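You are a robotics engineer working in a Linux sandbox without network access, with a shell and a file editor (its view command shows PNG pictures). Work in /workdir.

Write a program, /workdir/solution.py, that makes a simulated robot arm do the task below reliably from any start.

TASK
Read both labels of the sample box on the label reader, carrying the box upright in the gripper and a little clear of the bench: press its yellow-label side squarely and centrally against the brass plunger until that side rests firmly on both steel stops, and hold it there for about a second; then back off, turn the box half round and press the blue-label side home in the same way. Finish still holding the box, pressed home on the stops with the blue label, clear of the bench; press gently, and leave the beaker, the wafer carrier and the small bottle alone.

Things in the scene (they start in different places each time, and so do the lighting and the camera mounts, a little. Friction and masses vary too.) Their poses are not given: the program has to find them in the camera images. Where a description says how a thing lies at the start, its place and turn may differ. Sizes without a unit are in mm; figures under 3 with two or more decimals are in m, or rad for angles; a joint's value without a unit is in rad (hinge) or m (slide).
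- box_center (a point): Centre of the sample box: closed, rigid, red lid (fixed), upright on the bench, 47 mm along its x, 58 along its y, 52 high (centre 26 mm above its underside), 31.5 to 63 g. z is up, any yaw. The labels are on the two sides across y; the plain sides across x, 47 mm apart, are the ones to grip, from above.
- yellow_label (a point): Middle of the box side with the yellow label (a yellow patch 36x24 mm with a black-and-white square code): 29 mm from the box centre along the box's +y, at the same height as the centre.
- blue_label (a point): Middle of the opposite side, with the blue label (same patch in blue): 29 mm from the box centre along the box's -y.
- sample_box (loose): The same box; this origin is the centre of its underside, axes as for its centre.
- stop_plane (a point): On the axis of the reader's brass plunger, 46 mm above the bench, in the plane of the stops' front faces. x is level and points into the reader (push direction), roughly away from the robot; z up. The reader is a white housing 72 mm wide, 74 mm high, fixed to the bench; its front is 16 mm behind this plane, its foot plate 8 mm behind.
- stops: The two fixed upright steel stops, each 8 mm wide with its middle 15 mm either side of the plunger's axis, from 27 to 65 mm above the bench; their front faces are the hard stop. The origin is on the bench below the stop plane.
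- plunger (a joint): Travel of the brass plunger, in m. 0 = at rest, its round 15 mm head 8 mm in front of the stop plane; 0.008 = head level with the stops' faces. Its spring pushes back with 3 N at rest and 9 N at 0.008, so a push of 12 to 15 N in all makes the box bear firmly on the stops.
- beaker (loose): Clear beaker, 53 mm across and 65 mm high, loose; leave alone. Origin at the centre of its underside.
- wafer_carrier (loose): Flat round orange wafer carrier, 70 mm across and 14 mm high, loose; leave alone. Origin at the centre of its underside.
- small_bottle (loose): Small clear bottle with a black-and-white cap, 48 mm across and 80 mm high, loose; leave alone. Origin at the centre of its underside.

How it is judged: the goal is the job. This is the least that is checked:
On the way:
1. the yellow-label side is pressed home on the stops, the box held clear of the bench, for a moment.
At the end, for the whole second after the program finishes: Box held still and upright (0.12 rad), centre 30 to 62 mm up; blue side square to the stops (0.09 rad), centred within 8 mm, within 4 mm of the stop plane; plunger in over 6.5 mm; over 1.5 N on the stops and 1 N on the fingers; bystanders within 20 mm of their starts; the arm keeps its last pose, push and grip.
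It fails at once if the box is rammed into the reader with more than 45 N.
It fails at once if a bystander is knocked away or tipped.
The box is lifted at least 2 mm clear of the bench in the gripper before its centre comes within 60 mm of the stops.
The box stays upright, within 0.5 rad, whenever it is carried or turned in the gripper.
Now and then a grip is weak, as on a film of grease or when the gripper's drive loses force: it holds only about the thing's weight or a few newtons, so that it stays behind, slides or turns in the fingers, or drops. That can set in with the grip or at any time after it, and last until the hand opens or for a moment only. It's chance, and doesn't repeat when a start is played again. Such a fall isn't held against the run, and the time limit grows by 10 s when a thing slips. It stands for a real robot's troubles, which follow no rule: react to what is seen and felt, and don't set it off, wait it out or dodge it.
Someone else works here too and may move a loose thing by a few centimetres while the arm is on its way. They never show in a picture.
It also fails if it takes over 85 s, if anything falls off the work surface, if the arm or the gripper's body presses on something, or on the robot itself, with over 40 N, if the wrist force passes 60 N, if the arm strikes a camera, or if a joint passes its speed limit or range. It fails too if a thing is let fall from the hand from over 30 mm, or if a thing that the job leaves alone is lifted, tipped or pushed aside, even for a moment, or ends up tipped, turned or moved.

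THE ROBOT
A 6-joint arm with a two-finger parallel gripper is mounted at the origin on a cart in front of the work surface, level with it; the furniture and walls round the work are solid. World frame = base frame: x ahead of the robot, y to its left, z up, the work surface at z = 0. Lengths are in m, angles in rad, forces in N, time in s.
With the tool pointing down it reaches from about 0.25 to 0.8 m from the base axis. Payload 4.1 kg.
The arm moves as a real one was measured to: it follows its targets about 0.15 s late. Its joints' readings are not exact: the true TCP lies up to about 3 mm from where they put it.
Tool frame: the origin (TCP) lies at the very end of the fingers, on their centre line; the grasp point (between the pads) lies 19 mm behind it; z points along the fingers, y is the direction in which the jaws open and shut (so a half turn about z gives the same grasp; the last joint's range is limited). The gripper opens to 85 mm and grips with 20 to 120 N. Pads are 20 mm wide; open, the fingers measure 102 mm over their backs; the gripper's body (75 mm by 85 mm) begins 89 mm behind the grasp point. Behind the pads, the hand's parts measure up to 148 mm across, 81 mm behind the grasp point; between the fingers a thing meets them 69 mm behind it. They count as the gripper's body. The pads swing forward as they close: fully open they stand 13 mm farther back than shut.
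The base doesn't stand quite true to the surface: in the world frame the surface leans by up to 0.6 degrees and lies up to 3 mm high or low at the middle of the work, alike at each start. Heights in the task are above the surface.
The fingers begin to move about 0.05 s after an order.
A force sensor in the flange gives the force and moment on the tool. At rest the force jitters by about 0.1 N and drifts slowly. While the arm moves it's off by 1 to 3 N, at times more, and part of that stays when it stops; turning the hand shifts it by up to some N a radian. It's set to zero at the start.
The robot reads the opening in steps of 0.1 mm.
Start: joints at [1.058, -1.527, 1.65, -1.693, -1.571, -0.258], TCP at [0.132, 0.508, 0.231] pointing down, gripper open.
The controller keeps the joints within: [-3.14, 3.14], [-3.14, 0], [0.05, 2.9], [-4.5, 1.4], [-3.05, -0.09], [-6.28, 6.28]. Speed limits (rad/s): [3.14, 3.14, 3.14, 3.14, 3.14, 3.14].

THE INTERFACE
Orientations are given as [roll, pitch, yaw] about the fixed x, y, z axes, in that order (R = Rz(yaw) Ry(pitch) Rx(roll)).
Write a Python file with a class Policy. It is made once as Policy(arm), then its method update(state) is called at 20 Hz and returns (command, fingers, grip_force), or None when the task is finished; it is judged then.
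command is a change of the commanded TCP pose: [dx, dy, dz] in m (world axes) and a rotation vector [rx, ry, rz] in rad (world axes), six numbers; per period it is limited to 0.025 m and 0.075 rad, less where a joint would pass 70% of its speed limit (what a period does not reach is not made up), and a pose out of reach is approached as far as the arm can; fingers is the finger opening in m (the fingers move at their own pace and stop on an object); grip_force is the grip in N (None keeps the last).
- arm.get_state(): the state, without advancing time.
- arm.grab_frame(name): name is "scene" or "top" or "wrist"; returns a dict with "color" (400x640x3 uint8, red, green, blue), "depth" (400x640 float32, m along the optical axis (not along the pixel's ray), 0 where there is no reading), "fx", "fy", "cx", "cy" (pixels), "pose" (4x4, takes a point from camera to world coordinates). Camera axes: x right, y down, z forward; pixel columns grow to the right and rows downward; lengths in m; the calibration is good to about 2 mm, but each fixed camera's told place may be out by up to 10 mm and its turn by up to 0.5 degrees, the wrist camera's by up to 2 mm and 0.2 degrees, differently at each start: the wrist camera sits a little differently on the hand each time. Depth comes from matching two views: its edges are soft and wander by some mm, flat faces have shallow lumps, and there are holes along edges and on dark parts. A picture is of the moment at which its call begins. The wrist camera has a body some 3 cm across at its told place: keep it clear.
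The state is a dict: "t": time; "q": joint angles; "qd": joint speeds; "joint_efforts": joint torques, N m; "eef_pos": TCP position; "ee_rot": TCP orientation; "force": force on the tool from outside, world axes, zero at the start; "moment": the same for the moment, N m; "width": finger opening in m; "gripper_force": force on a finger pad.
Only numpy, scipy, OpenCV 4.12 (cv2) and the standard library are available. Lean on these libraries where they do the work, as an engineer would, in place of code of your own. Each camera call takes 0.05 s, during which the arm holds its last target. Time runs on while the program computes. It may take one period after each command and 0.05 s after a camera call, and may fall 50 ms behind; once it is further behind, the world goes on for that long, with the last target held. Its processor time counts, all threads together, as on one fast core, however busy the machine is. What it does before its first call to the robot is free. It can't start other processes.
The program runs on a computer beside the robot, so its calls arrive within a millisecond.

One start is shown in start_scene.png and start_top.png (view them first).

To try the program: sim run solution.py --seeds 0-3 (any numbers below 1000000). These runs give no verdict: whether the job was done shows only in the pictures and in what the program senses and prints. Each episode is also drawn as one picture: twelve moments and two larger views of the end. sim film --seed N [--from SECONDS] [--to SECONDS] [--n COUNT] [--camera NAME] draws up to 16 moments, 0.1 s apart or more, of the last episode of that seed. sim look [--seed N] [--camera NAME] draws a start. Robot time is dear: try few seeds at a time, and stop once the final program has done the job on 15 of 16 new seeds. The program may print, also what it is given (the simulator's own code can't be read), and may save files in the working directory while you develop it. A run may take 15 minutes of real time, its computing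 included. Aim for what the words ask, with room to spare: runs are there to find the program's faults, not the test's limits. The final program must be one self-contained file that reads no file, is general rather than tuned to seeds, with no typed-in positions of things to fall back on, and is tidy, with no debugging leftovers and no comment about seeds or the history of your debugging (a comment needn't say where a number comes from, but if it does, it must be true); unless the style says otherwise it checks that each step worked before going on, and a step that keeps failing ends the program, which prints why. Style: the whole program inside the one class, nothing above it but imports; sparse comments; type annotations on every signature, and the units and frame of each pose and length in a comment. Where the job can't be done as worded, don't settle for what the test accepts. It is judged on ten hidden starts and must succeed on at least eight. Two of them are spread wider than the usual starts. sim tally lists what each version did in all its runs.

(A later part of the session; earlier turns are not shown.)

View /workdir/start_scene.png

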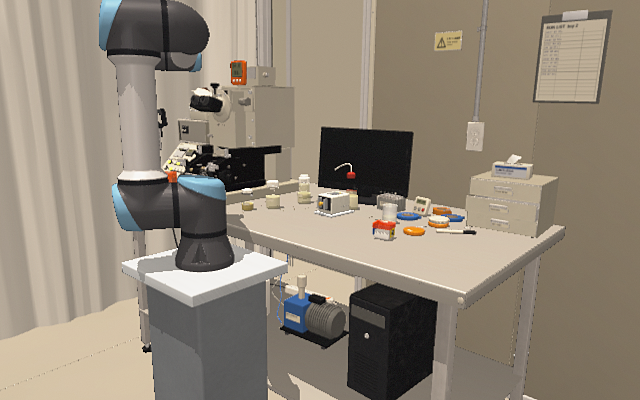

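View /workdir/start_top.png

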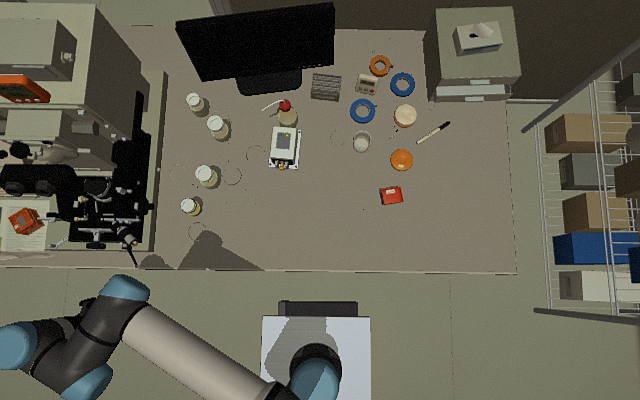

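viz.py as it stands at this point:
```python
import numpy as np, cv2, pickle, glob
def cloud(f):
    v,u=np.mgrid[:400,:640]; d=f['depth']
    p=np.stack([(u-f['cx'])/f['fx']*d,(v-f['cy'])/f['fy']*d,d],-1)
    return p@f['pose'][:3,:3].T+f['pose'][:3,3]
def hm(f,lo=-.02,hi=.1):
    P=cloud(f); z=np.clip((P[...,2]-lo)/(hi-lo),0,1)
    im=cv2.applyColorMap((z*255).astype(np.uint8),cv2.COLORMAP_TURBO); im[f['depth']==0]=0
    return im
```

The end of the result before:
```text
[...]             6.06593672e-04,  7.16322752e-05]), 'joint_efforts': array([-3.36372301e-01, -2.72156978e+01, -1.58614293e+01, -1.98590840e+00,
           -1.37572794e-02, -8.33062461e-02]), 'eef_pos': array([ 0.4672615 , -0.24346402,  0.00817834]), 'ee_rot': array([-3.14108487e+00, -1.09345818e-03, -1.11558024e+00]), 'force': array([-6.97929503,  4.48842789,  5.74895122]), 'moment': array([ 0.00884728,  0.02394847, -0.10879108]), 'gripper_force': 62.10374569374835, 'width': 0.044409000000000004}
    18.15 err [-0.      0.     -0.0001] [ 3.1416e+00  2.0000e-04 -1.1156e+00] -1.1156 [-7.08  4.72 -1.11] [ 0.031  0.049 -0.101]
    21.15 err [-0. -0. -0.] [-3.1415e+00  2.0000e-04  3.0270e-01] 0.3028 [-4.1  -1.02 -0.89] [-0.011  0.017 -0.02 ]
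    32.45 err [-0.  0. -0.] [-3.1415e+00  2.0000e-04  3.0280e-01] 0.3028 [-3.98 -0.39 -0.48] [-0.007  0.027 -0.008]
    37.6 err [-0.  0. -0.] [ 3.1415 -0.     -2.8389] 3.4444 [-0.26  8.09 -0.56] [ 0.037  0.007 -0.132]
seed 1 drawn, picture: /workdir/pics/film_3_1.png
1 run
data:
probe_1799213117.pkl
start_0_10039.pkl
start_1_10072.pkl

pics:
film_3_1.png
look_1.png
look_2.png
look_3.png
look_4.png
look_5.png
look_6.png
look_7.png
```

```bash
cd /workdir; python3 -c "
from viz import *
D=pickle.load(open(glob.glob('data/probe*')[0],'rb'))
for o,ns in (('m.png',['r1','r2','r3','b1','b2']),('m2.png',['g1','g2','p0','p1','p2'])):
    cv2.imwrite(o,np.vstack([np.hstack([D[n]['color'][...,::-1],hm(D[n])]) for n in ns]))
u=D['u']; v=np.array([-u[1],u[0]])
L=[s for s in D['log'] if 21<s['t']<31.3]
for s in L[::2]: print(round(s['t'],2),round((s['eef_pos'][:2]@u)*1000,2),np.round([s['force'][:2]@u,s['force'][:2]@v,s['force'][2]],2),np.round([s['moment'][:2]@u,s['moment'][:2]@v,s['moment'][2]],3),s['width'],round(s['gripper_force'],1))
for s in D['log']:
    if 16.1<s['t']<17.6: print(round(s['t'],2),s['width'],s['gripper_force'],s['force'].round(1))
"
```

View /workdir/m.png

View /workdir/m2.png

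View /workdir/pics/film_3_1.png

```text
21.05 446.03 [-4.18  0.37 -0.57] [ 0.006  0.028 -0.018] 0.044409000000000004 61.6
21.15 446.04 [-4.22  0.25 -0.89] [-0.005  0.019 -0.02 ] 0.044409000000000004 61.6
21.3 446.14 [-4.33  0.35 -0.56] [ 0.003  0.032 -0.024] 0.044409000000000004 61.6
21.4 446.76 [-4.35  0.47 -0.54] [ 0.005  0.027 -0.014] 0.044409000000000004 61.6
21.5 447.64 [-4.77  0.7  -0.29] [ 0.003  0.023 -0.01 ] 0.044409000000000004 61.6
21.6 448.61 [-4.64  0.5  -0.54] [-0.001  0.017 -0.019] 0.044409000000000004 61.6
21.7 449.6 [-4.64  0.56 -0.26] [-0.005  0.019 -0.004] 0.044409000000000004 61.6
21.8 450.6 [-4.31  0.85 -0.23] [ 0.009  0.019 -0.013] 0.044409000000000004 61.6
21.9 451.6 [-4.61  0.89 -0.22] [-0.008  0.026 -0.014] 0.044409000000000004 61.6
22.0 452.6 [-4.73  0.67 -0.6 ] [ 0.007  0.029 -0.005] 0.044409000000000004 61.6
22.1 453.6 [-4.41  0.93 -0.46] [-0.012  0.026 -0.012] 0.044409000000000004 61.6
22.2 454.6 [-4.67  0.61 -0.25] [ 0.005  0.033 -0.01 ] 0.044409000000000004 61.6
22.3 455.6 [-4.41  0.77 -0.27] [-0.006  0.026 -0.011] 0.044409000000000004 61.6
22.4 456.61 [-4.73  1.14 -0.38] [-0.009  0.031 -0.008] 0.044409000000000004 61.6
22.5 457.6 [-4.85  0.87 -0.24] [-0.     0.026 -0.01 ] 0.044409000000000004 61.6
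22.6 458.6 [-4.61  1.33 -0.1 ] [-0.002  0.029 -0.006] 0.044409000000000004 61.6
22.7 459.59 [-4.83  0.69 -0.4 ] [ 0.005  0.029 -0.003] 0.044409000000000004 61.6
22.8 460.59 [-4.61  1.12 -0.37] [ 0.007  0.027 -0.002] 0.044409000000000004 61.6
22.9 461.6 [-4.16  0.91 -0.22] [ 0.007  0.026 -0.004] 0.044409000000000004 61.6
23.0 462.6 [-4.74  1.02 -0.18] [ 0.006  0.02  -0.01 ] 0.044409000000000004 61.6
23.1 463.6 [-4.75  1.26 -0.51] [ 0.004  0.024 -0.005] 0.044409000000000004 61.6
23.2 464.6 [-4.25  1.1  -0.37] [-0.001  0.028 -0.003] 0.044409000000000004 61.6
23.3 465.61 [-4.38  1.04 -0.32] [ 0.001  0.025 -0.011] 0.044409000000000004 61.6
23.4 466.6 [-4.57  0.59 -0.55] [-0.006  0.029 -0.014] 0.044409000000000004 61.6
23.5 467.61 [-4.78  1.01 -0.51] [ 0.004  0.026 -0.007] 0.044409000000000004 61.6
23.6 468.61 [-4.51  0.87 -0.37] [ 0.005  0.024 -0.009] 0.044409000000000004 61.6
23.7 469.61 [-4.35  1.02 -0.76] [ 0.     0.026 -0.007] 0.044409000000000004 61.6
23.8 470.6 [-4.48  0.66 -0.5 ] [-0.003  0.032 -0.01 ] 0.044409000000000004 61.6
23.9 471.6 [-4.53  0.6  -0.43] [-0.002  0.031 -0.018] 0.044409000000000004 61.6
24.0 472.59 [-4.26  1.39 -0.49] [-0.008  0.028  0.001] 0.044409000000000004 61.6
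24.1 473.59 [-5.11  0.56 -0.5 ] [ 0.004  0.018 -0.018] 0.044409000000000004 61.6
24.2 474.61 [-4.68  0.89 -0.13] [-0.008  0.031  0.002] 0.044409000000000004 61.6
24.3 475.59 [-4.46  0.66 -0.08] [-0.002  0.027 -0.003] 0.044409000000000004 61.6
24.4 476.59 [-4.47  0.93 -0.75] [ 0.012  0.034 -0.008] 0.044409000000000004 61.6
24.5 477.6 [-4.28  0.96 -0.75] [ 0.007  0.025 -0.005] 0.044409000000000004 61.6
24.6 478.61 [-4.62  0.88 -0.69] [ 0.007  0.023 -0.005] 0.044409000000000004 61.6
24.7 479.6 [-4.39  1.23 -0.43] [-0.     0.027 -0.004] 0.044409000000000004 61.6
24.8 480.61 [-4.52  1.07 -0.66] [-0.     0.018 -0.017] 0.044409000000000004 61.6
24.9 481.6 [-4.46  0.86 -0.81] [ 0.007  0.023 -0.012] 0.044409000000000004 61.6
25.0 482.6 [-4.3   0.52 -0.53] [-0.001  0.034 -0.014] 0.044409000000000004 61.6
25.1 483.6 [-4.19  0.71 -0.52] [-0.001  0.016 -0.008] 0.044409000000000004 61.6
25.2 484.6 [-4.37  0.84 -0.26] [-0.002  0.014 -0.003] 0.044409000000000004 61.6
25.3 485.59 [-4.35  0.99 -0.29] [-0.008  0.021 -0.002] 0.044409000000000004 61.6
25.4 486.6 [-4.6   0.86 -0.34] [-0.001  0.026 -0.007] 0.044409000000000004 61.6
25.5 487.6 [-4.65  0.71 -0.84] [ 0.006  0.036 -0.003] 0.044409000000000004 61.6
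25.6 488.47 [-7.64  0.97  0.1 ] [-0.014  0.93  -0.036] 0.044409000000000004 61.6
25.7 489.22 [-7.75  0.74 -0.02] [ 0.002  1.059 -0.036] 0.044409000000000004 61.6
25.8 490.16 [-8.81  1.01  0.17] [ 0.019  1.259 -0.047] 0.044409000000000004 61.6
25.9 491.08 [-9.45  1.26  0.25] [ 0.026  1.444 -0.047] 0.044409000000000004 61.6
26.0 492.0 [-10.07   0.91   0.45] [ 0.027  1.631 -0.057] 0.044409000000000004 61.6
26.1 492.88 [-10.77   0.69   0.26] [ 0.031  1.822 -0.071] 0.044409000000000004 61.6
26.2 493.7 [-11.37   1.21   0.22] [ 0.032  1.983 -0.073] 0.044409000000000004 61.7
26.3 494.43 [-11.94   0.81   0.43] [ 0.035  2.128 -0.087] 0.044409000000000004 61.7
26.4 495.1 [-12.2    1.     0.53] [ 0.052  2.246 -0.079] 0.044409000000000004 61.7
26.5 495.72 [-12.94   1.04   0.34] [ 0.044  2.391 -0.086] 0.044409000000000004 61.7
26.6 495.99 [-17.28   0.84   1.54] [ 0.005  3.57  -0.076] 0.044409000000000004 61.7
26.7 496.04 [-20.12   0.66   2.02] [-0.016  4.31  -0.059] 0.044409000000000004 61.8
26.8 496.04 [-20.11   0.42   2.21] [-0.029  4.243 -0.063] 0.044409000000000004 61.8
26.9 495.97 [-16.73   0.37   0.31] [-0.132  3.491 -0.083] 0.044409000000000004 61.7
27.0 495.91 [-14.57  -0.24  -1.34] [-0.174  2.953 -0.106] 0.044409000000000004 61.5
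27.1 495.93 [-15.47  -0.05  -1.25] [-0.151  3.13  -0.105] 0.044409000000000004 61.5
27.2 495.99 [-17.81   0.39   0.55] [-0.056  3.74  -0.078] 0.044409000000000004 61.6
27.3 496.03 [-19.25   0.68   1.44] [-0.013  4.116 -0.059] 0.044409000000000004 61.7
27.4 496.0 [-18.13   0.59   0.89] [-0.04   3.866 -0.068] 0.044409000000000004 61.7
27.5 495.96 [-16.67   0.26  -0.46] [-0.131  3.379 -0.103] 0.044409000000000004 61.7
27.6 495.95 [-15.65  -0.07  -1.03] [-0.163  3.196 -0.1  ] 0.044409000000000004 61.6
27.7 495.97 [-16.5   -0.    -0.56] [-0.15   3.404 -0.091] 0.044409000000000004 61.6
27.8 495.99 [-17.88   0.44   0.19] [-0.08   3.762 -0.082] 0.044409000000000004 61.6
27.9 496.01 [-18.51   0.51   0.86] [-0.014  3.897 -0.064] 0.044409000000000004 61.6
28.0 495.99 [-17.69   0.48   0.56] [-0.046  3.662 -0.077] 0.044409000000000004 61.6
28.1 495.96 [-16.2    0.23  -0.24] [-0.104  3.368 -0.084] 0.044409000000000004 61.6
28.2 495.95 [-16.2    0.28  -0.47] [-0.144  3.36  -0.092] 0.044409000000000004 61.6
28.3 495.98 [-17.2    0.3    0.22] [-0.098  3.639 -0.077] 0.044409000000000004 61.6
28.4 496.0 [-17.97   0.47   0.65] [-0.049  3.848 -0.078] 0.044409000000000004 61.6
28.5 496.0 [-17.95   0.53   0.78] [-0.032  3.801 -0.073] 0.044409000000000004 61.6
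28.6 495.98 [-17.07   0.17   0.31] [-0.067  3.573 -0.083] 0.044409000000000004 61.6
28.7 495.97 [-16.35  -0.03  -0.63] [-0.112  3.397 -0.076] 0.044409000000000004 61.6
28.8 495.96 [-16.72   0.14  -0.27] [-0.136  3.446 -0.088] 0.044409000000000004 61.6
28.9 495.98 [-17.21   0.47   0.22] [-0.105  3.66  -0.077] 0.044409000000000004 61.6
29.0 496.0 [-17.86   0.46   0.76] [-0.05   3.804 -0.079] 0.044409000000000004 61.6
29.1 496.0 [-17.88   0.63   0.38] [-0.032  3.77  -0.077] 0.044409000000000004 61.6
29.2 495.98 [-17.03   0.35   0.3 ] [-0.063  3.583 -0.083] 0.044409000000000004 61.6
29.3 495.98 [-16.75   0.31  -0.31] [-0.106  3.506 -0.083] 0.044409000000000004 61.6
29.4 495.97 [-16.97   0.36  -0.21] [-0.106  3.568 -0.079] 0.044409000000000004 61.6
29.5 495.99 [-17.39   0.42   0.26] [-0.084  3.669 -0.072] 0.044409000000000004 61.6
29.6 496.0 [-17.58   0.44   0.67] [-0.058  3.725 -0.075] 0.044409000000000004 61.6
29.7 495.98 [-17.41   0.55   0.09] [-0.052  3.681 -0.071] 0.044409000000000004 61.6
29.8 495.98 [-17.     0.31   0.06] [-0.079  3.577 -0.078] 0.044409000000000004 61.6
29.9 495.98 [-16.92   0.42  -0.04] [-0.089  3.558 -0.074] 0.044409000000000004 61.6
30.0 495.98 [-17.18   0.44   0.  ] [-0.074  3.657 -0.08 ] 0.044409000000000004 61.6
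30.1 496.0 [-17.87   0.55   0.59] [-0.054  3.741 -0.067] 0.044409000000000004 61.6
30.2 495.99 [-17.58   0.48   0.17] [-0.057  3.692 -0.068] 0.044409000000000004 61.6
30.3 495.97 [-16.78   0.39   0.02] [-0.085  3.532 -0.083] 0.044409000000000004 61.6
30.4 495.97 [-16.48   0.49  -0.39] [-0.107  3.483 -0.081] 0.044409000000000004 61.6
30.5 495.98 [-17.19   0.52   0.24] [-0.09   3.624 -0.073] 0.044409000000000004 61.6
30.6 496.01 [-17.56   0.74   0.49] [-0.062  3.77  -0.079] 0.044409000000000004 61.6
30.7 496.0 [-17.6    0.85   0.46] [-0.039  3.781 -0.069] 0.044409000000000004 61.6
30.8 495.99 [-17.35   0.61   0.37] [-0.051  3.673 -0.069] 0.044409000000000004 61.6
30.9 495.97 [-17.07   0.44  -0.05] [-0.075  3.561 -0.077] 0.044409000000000004 61.6
31.0 495.98 [-16.52   0.42  -0.19] [-0.108  3.517 -0.081] 0.044409000000000004 61.6
31.1 495.99 [-16.86   0.22   0.21] [-0.1    3.601 -0.078] 0.044409000000000004 61.6
31.2 495.99 [-17.44   0.7    0.65] [-0.074  3.741 -0.079] 0.044409000000000004 61.6
16.15 0.08501900000000001 0.0 [-7.1  4.7  0.5]
16.25 0.08501900000000001 0.0 [-7.4  4.5  0.4]
16.3 0.07899300000000001 0.0 [-7.4  4.7  0.2]
16.35 0.07165700000000001 0.0 [-7.4  4.5  0.2]
16.4 0.064059 0.0 [-7.2  4.4  0.2]
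16.45 0.056592 0.0 [-7.2  4.6  0.3]
16.5 0.049125 0.6726562790572643 [-7.8  4.8  1.5]
16.55 0.044409000000000004 62.548517482937314 [-8.1  5.5  8.7]
16.6 0.044409000000000004 62.10272708296543 [-7.1  4.7  5.7]
16.65 0.044409000000000004 62.10067345906282 [-7.   4.7  5.8]
16.7 0.044409000000000004 62.1026740281377 [-7.4  4.7  5.8]
16.75 0.044409000000000004 62.103849314153194 [-7.3  4.7  6. ]
16.8 0.044409000000000004 62.10390453081345 [-7.2  4.6  5.7]
16.85 0.044409000000000004 62.103630680940114 [-7.3  4.7  5.8]
16.9 0.044409000000000004 62.103573147032876 [-7.   4.7  5.8]
16.95 0.044409000000000004 62.103596410306636 [-7.4  4.4  5.8]
17.0 0.044409000000000004 62.10365415114211 [-7.1  4.8  6. ]
17.05 0.044409000000000004 62.103757501754444 [-7.1  4.6  5.9]
17.1 0.044409000000000004 62.103871964500286 [-7.1  4.8  5.8]
17.15 0.044409000000000004 62.103615280939266 [-6.9  4.7  5.7]
17.2 0.044409000000000004 62.10374569374835 [-7.   4.5  5.7]
17.3 0.044409000000000004 62.106201874266844 [-7.3  4.8  5.3]
17.35 0.044409000000000004 61.867947271530284 [-6.9  4.4  1.7]
17.4 0.044409000000000004 61.65329038441996 [-7.3  4.6 -0.7]
17.45 0.044409000000000004 61.650273596460465 [-7.2  5.1 -0.4]
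17.5 0.044409000000000004 61.649823953193845 [-6.8  4.8 -1.3]
17.55 0.044409000000000004 61.64915005429066 [-7.   5.1 -1.5]
```

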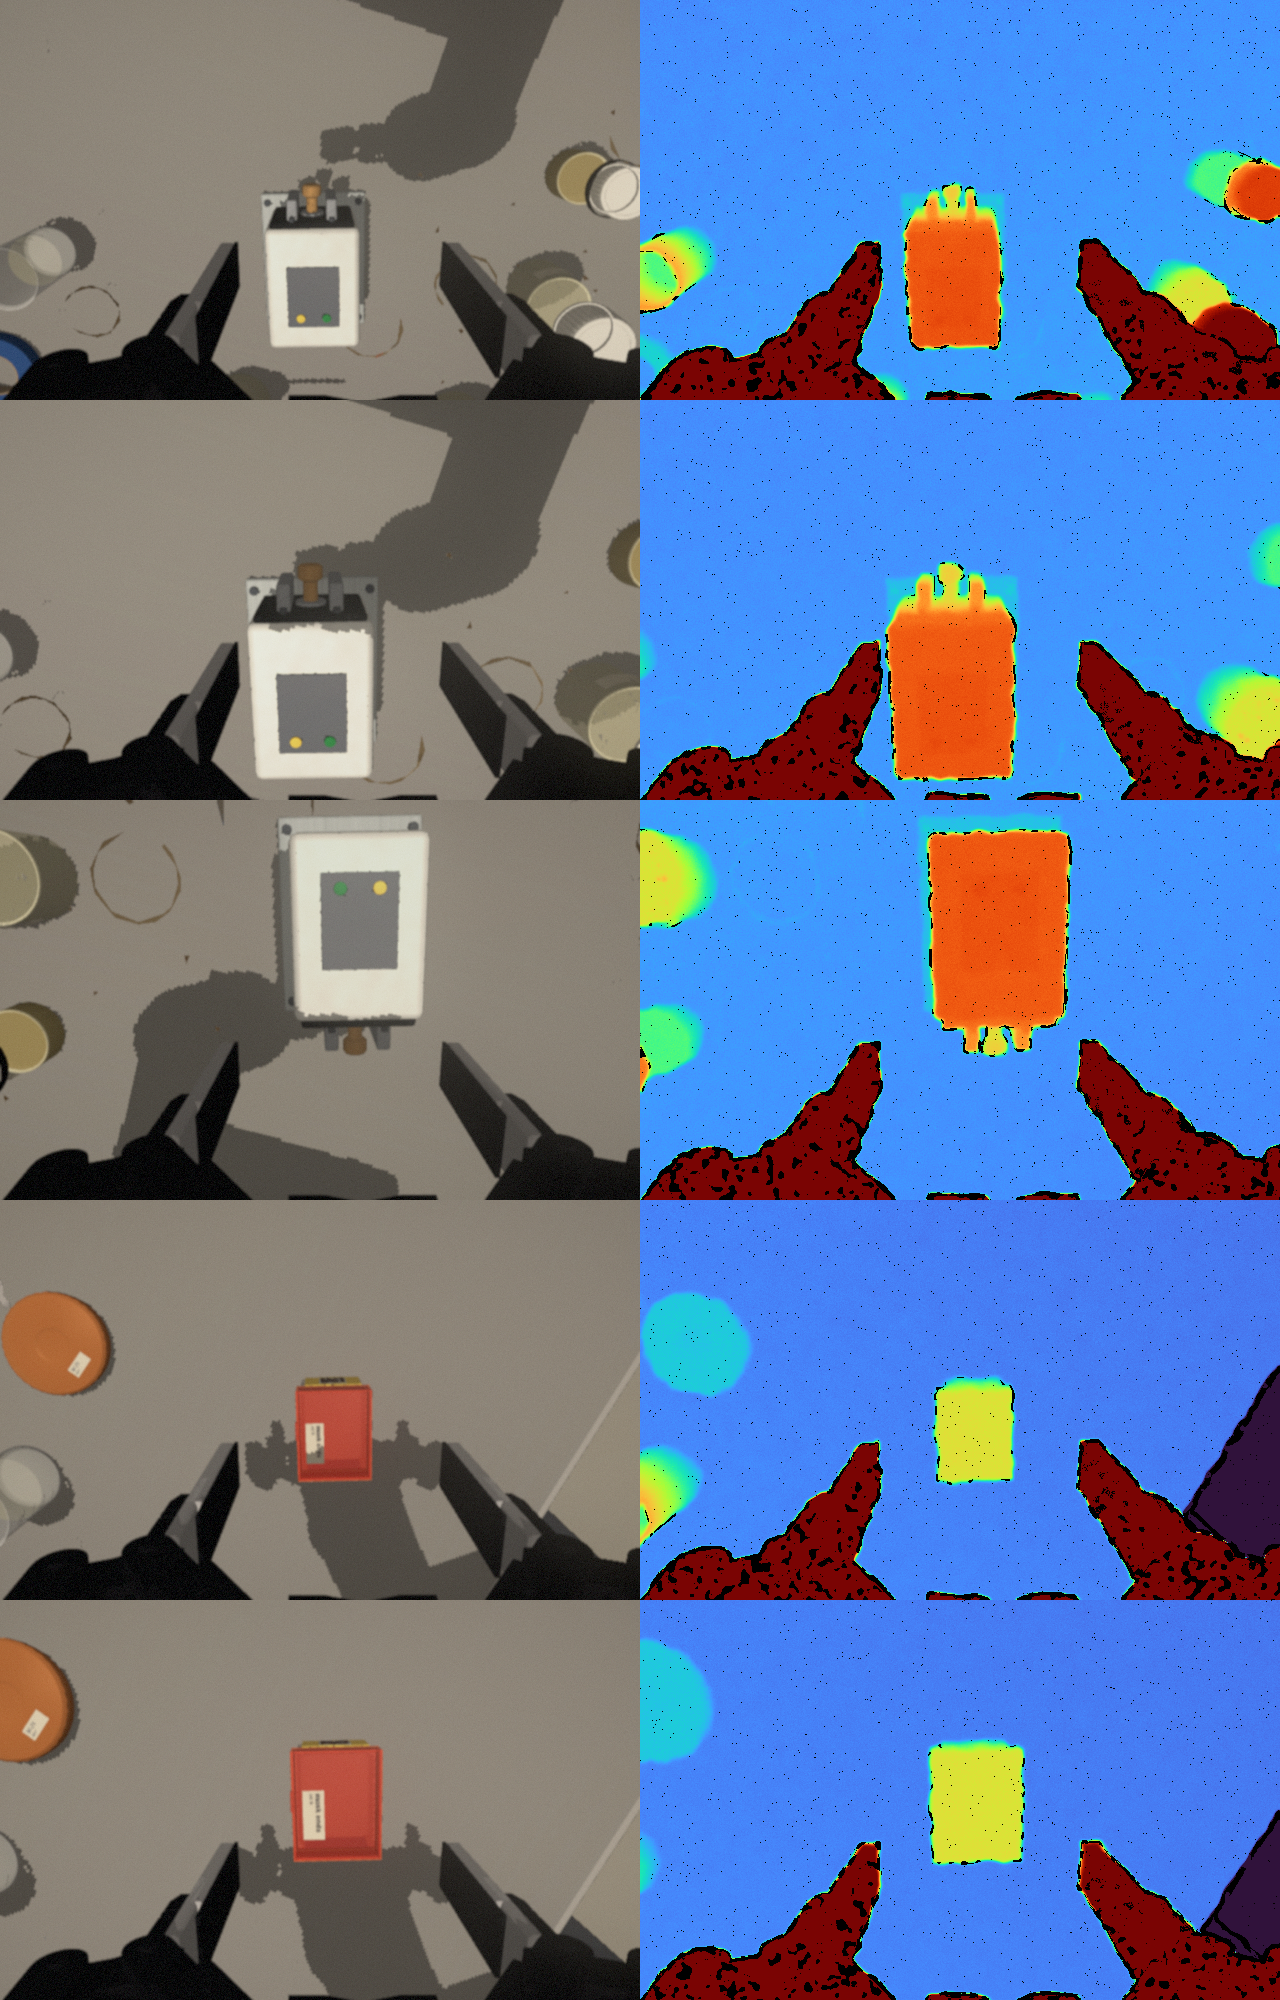

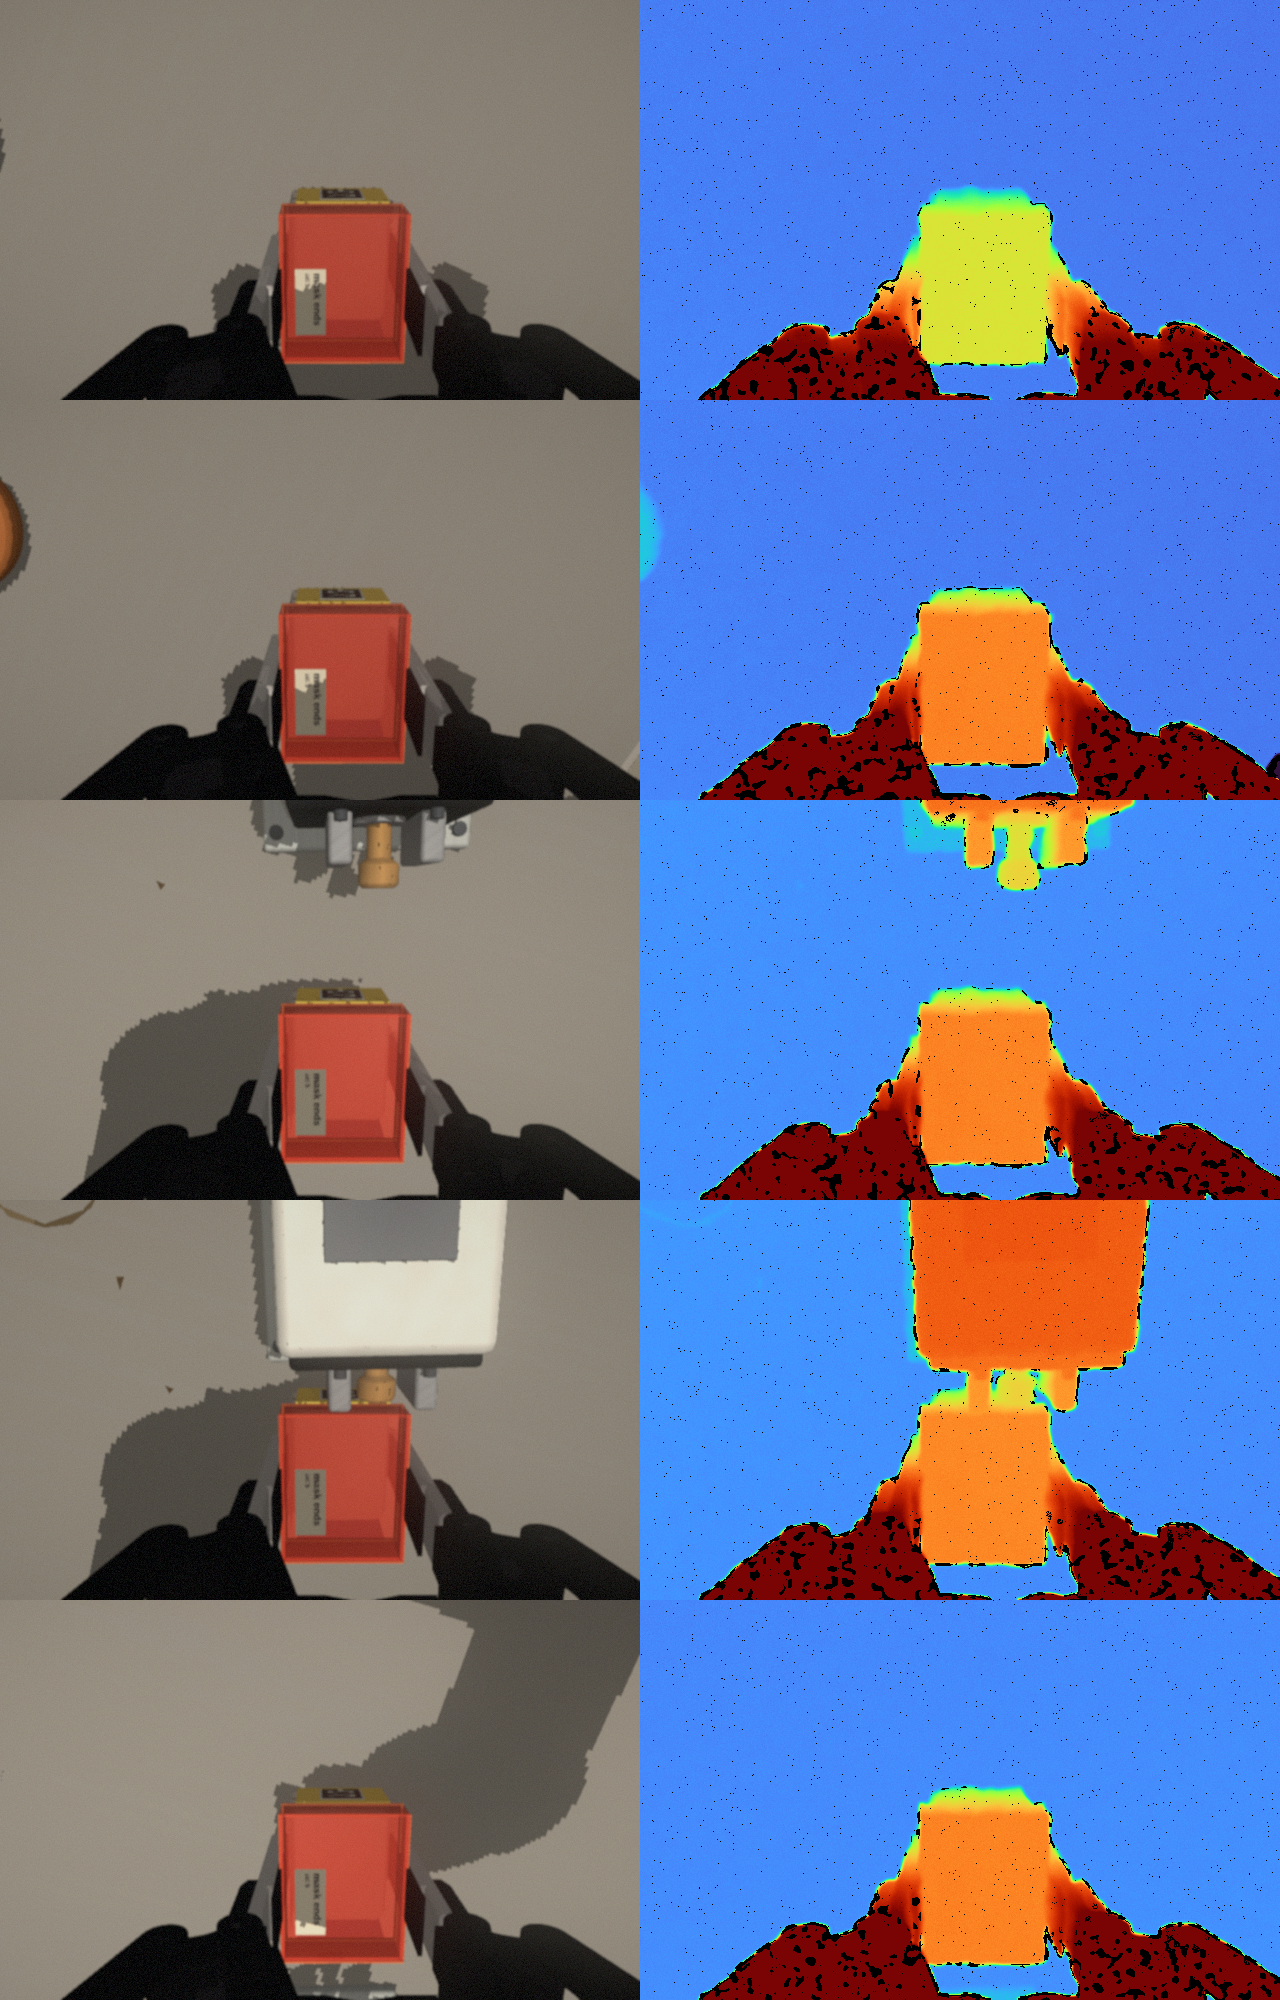

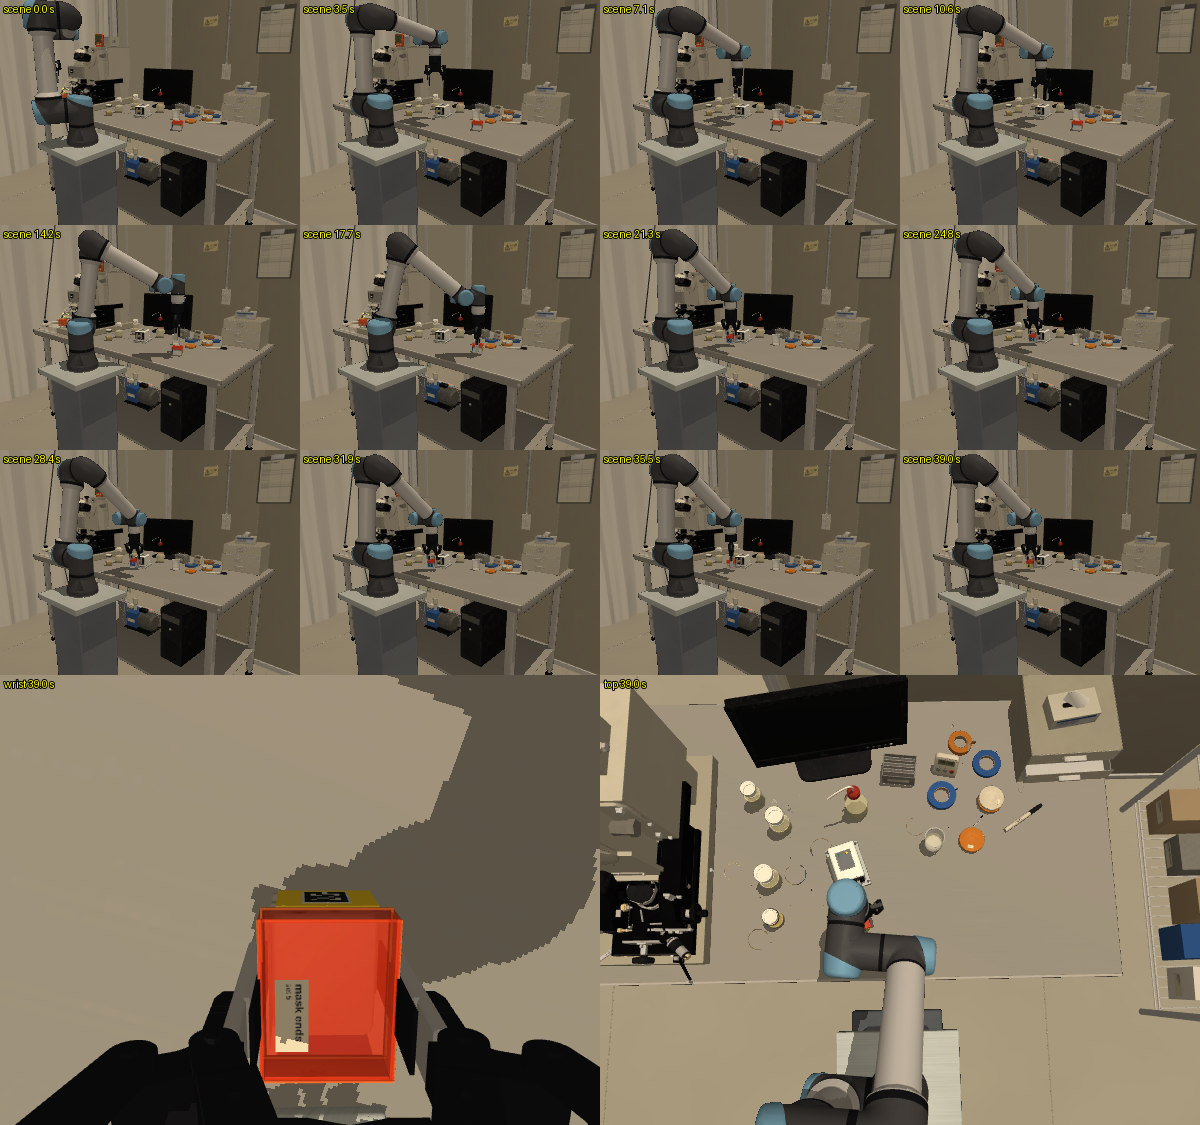

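```bash
cd /workdir; cat > an.py <<'E'
from viz import *
from scipy.spatial.transform import Rotation as Rot
D=pickle.load(open(glob.glob('data/probe*')[0],'rb'))
u=D['u']; v=np.array([-u[1],u[0]])
L=[s for s in D['log'] if 23<s['t']<31.3]
t=np.array([s['t'] for s in L]);x=np.array([s['eef_pos'][:2]@u for s in L]);F=np.array([-s['force'][:2]@u for s in L]);M=np.array([s['moment'][:2]@v for s in L])
f0=F[t<25.4].mean();m0=M[t<25.4].mean();k=(t>25.6)&(t<26.55)
print('F',np.polyfit(x[k]-.496,F[k]-f0,1),'M',np.polyfit(x[k]-.496,M[k]-m0,1),((M-m0)[t>28].mean()/(F-f0)[t>28].mean()))
def dh(q):
    T=np.eye(4)
    for th,d,a,al in zip(q,[.1625,0,0,.1333,.0997,.0996],[0,-.425,-.3922,0,0,0],[np.pi/2,0,0,np.pi/2,-np.pi/2,0]):
        c,s,ca,sa=np.cos(th),np.sin(th),np.cos(al),np.sin(al)
        T=T@np.array([[c,-s*ca,s*sa,a*c],[s,c*ca,-c*sa,a*s],[0,sa,ca,d],[0,0,0,1]])
    return T
print(dh(L[0]['q'])[:3,3],L[0]['eef_pos'])
for n in ['r1','r2','r3','b1','b2','g1','p0','p1','p2']:
    f=D[n];P=cloud(f);ok=f['depth']>0;m=ok&(abs(P[...,2])<.012)
    for th in (.004,.002,.002):
        Q=P[m][::5]; c=np.linalg.lstsq(np.c_[Q[:,:2],np.ones(len(Q))],Q[:,2],rcond=None)[0]
        h=P[...,2]-P[...,:2]@c[:2]-c[2]; m=ok&(abs(h)<th)
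    hsv=cv2.cvtColor(f['color'],cv2.COLOR_RGB2HSV)
    red=ok&((hsv[...,0]<9)|(hsv[...,0]>172))&(hsv[...,1]>130)&(h>.03)&(hsv[...,2]>50)
    top=ok&(abs(h-.074)<.005)&(hsv[...,2]>180)
    print(n,c.round(4),'z@reader',round(c@[.55,.12,1],4),'z@box',round(c@[.467,-.243,1],4),h[m].std().round(4),np.median(h[red]) if red.sum()>500 else None,np.median(h[top]) if top.sum()>500 else None)
    if red.sum()>500:
        Q=P[cv2.erode(red.astype(np.uint8),np.ones((9,9)))>0];print('   lid',np.linalg.lstsq(np.c_[Q[:,:2],np.ones(len(Q))],Q[:,2],rcond=None)[0].round(4),np.percentile(hsv[red],[2,50,98],axis=0).tolist())
z=lambda n,a,b:cv2.resize(D[n]['color'][a:a+220,b:b+200,::-1],None,fx=4,fy=4,interpolation=cv2.INTER_CUBIC)
cv2.imwrite('m.png',np.vstack([np.hstack([z('p1',150,250),z('g2',150,250)]),np.hstack([z('r3',50,260),z('b2',100,240)])]))
E
python3 an.py
```

View /workdir/m.png

```text
F [767.12739264   8.58108728] M [203.69400547   2.42346567] 0.2842005158618456
[-0.45403411 -0.09848613  0.23601251] [0.45418409 0.09917332 0.02771378]
r1 [ 0.0064  0.0048 -0.0006] z@reader 0.0034 z@box 0.0012 0.0008 None 0.07363555312401295
r2 [ 0.0065  0.0048 -0.0012] z@reader 0.003 z@box 0.0007 0.0007 None 0.07346184251075388
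r3 [ 0.0041  0.0068 -0.0002] z@reader 0.0029 z@box 0.0001 0.0007 None 0.07346611060916629
b1 [ 0.0032  0.0071 -0.0006] z@reader 0.002 z@box -0.0009 0.0007 0.05174389222580212 None
   lid [0.0036 0.0137 0.0527] [[2.0, 150.04000000000002, 130.0], [4.0, 173.0, 180.0], [6.0, 194.0, 189.0]]
b2 [ 0.0031  0.0071 -0.0008] z@reader 0.0017 z@box -0.0011 0.0007 0.05186332417494591 None
   lid [0.0056 0.0094 0.0506] [[2.0, 151.0, 139.0], [4.0, 171.0, 183.0], [6.0, 190.0, 192.0]]
g1 [ 0.0028  0.0072 -0.0012] z@reader 0.0012 z@box -0.0016 0.0006 0.0519148154282884 None
   lid [-0.0082  0.0221  0.0594] [[2.0, 157.0, 113.0], [4.0, 180.0, 171.0], [7.0, 204.0, 184.0]]
p0 [ 0.0033  0.0066 -0.0006] z@reader 0.002 z@box -0.0007 0.0007 0.06836179060732879 0.06925631978564845
   lid [-0.0204 -0.0015  0.0788] [[2.0, 155.0, 114.0], [4.0, 177.0, 191.0], [7.0, 199.0, 203.0]]
p1 [ 0.0045  0.0069 -0.001 ] z@reader 0.0023 z@box -0.0005 0.0007 0.06701916289870083 0.0734624822852522
   lid [-0.0215  0.0037  0.0791] [[2.0, 155.0, 109.0], [4.0, 178.0, 180.0], [6.0, 201.0, 193.0]]
p2 [ 0.0061  0.0047 -0.0017] z@reader 0.0023 z@box 0.0 0.0007 0.06838371936333817 0.06927899980945759
   lid [0.0212 0.0013 0.0604] [[2.0, 156.0, 108.0], [4.0, 179.0, 193.0], [7.0, 199.0, 205.0]]
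```

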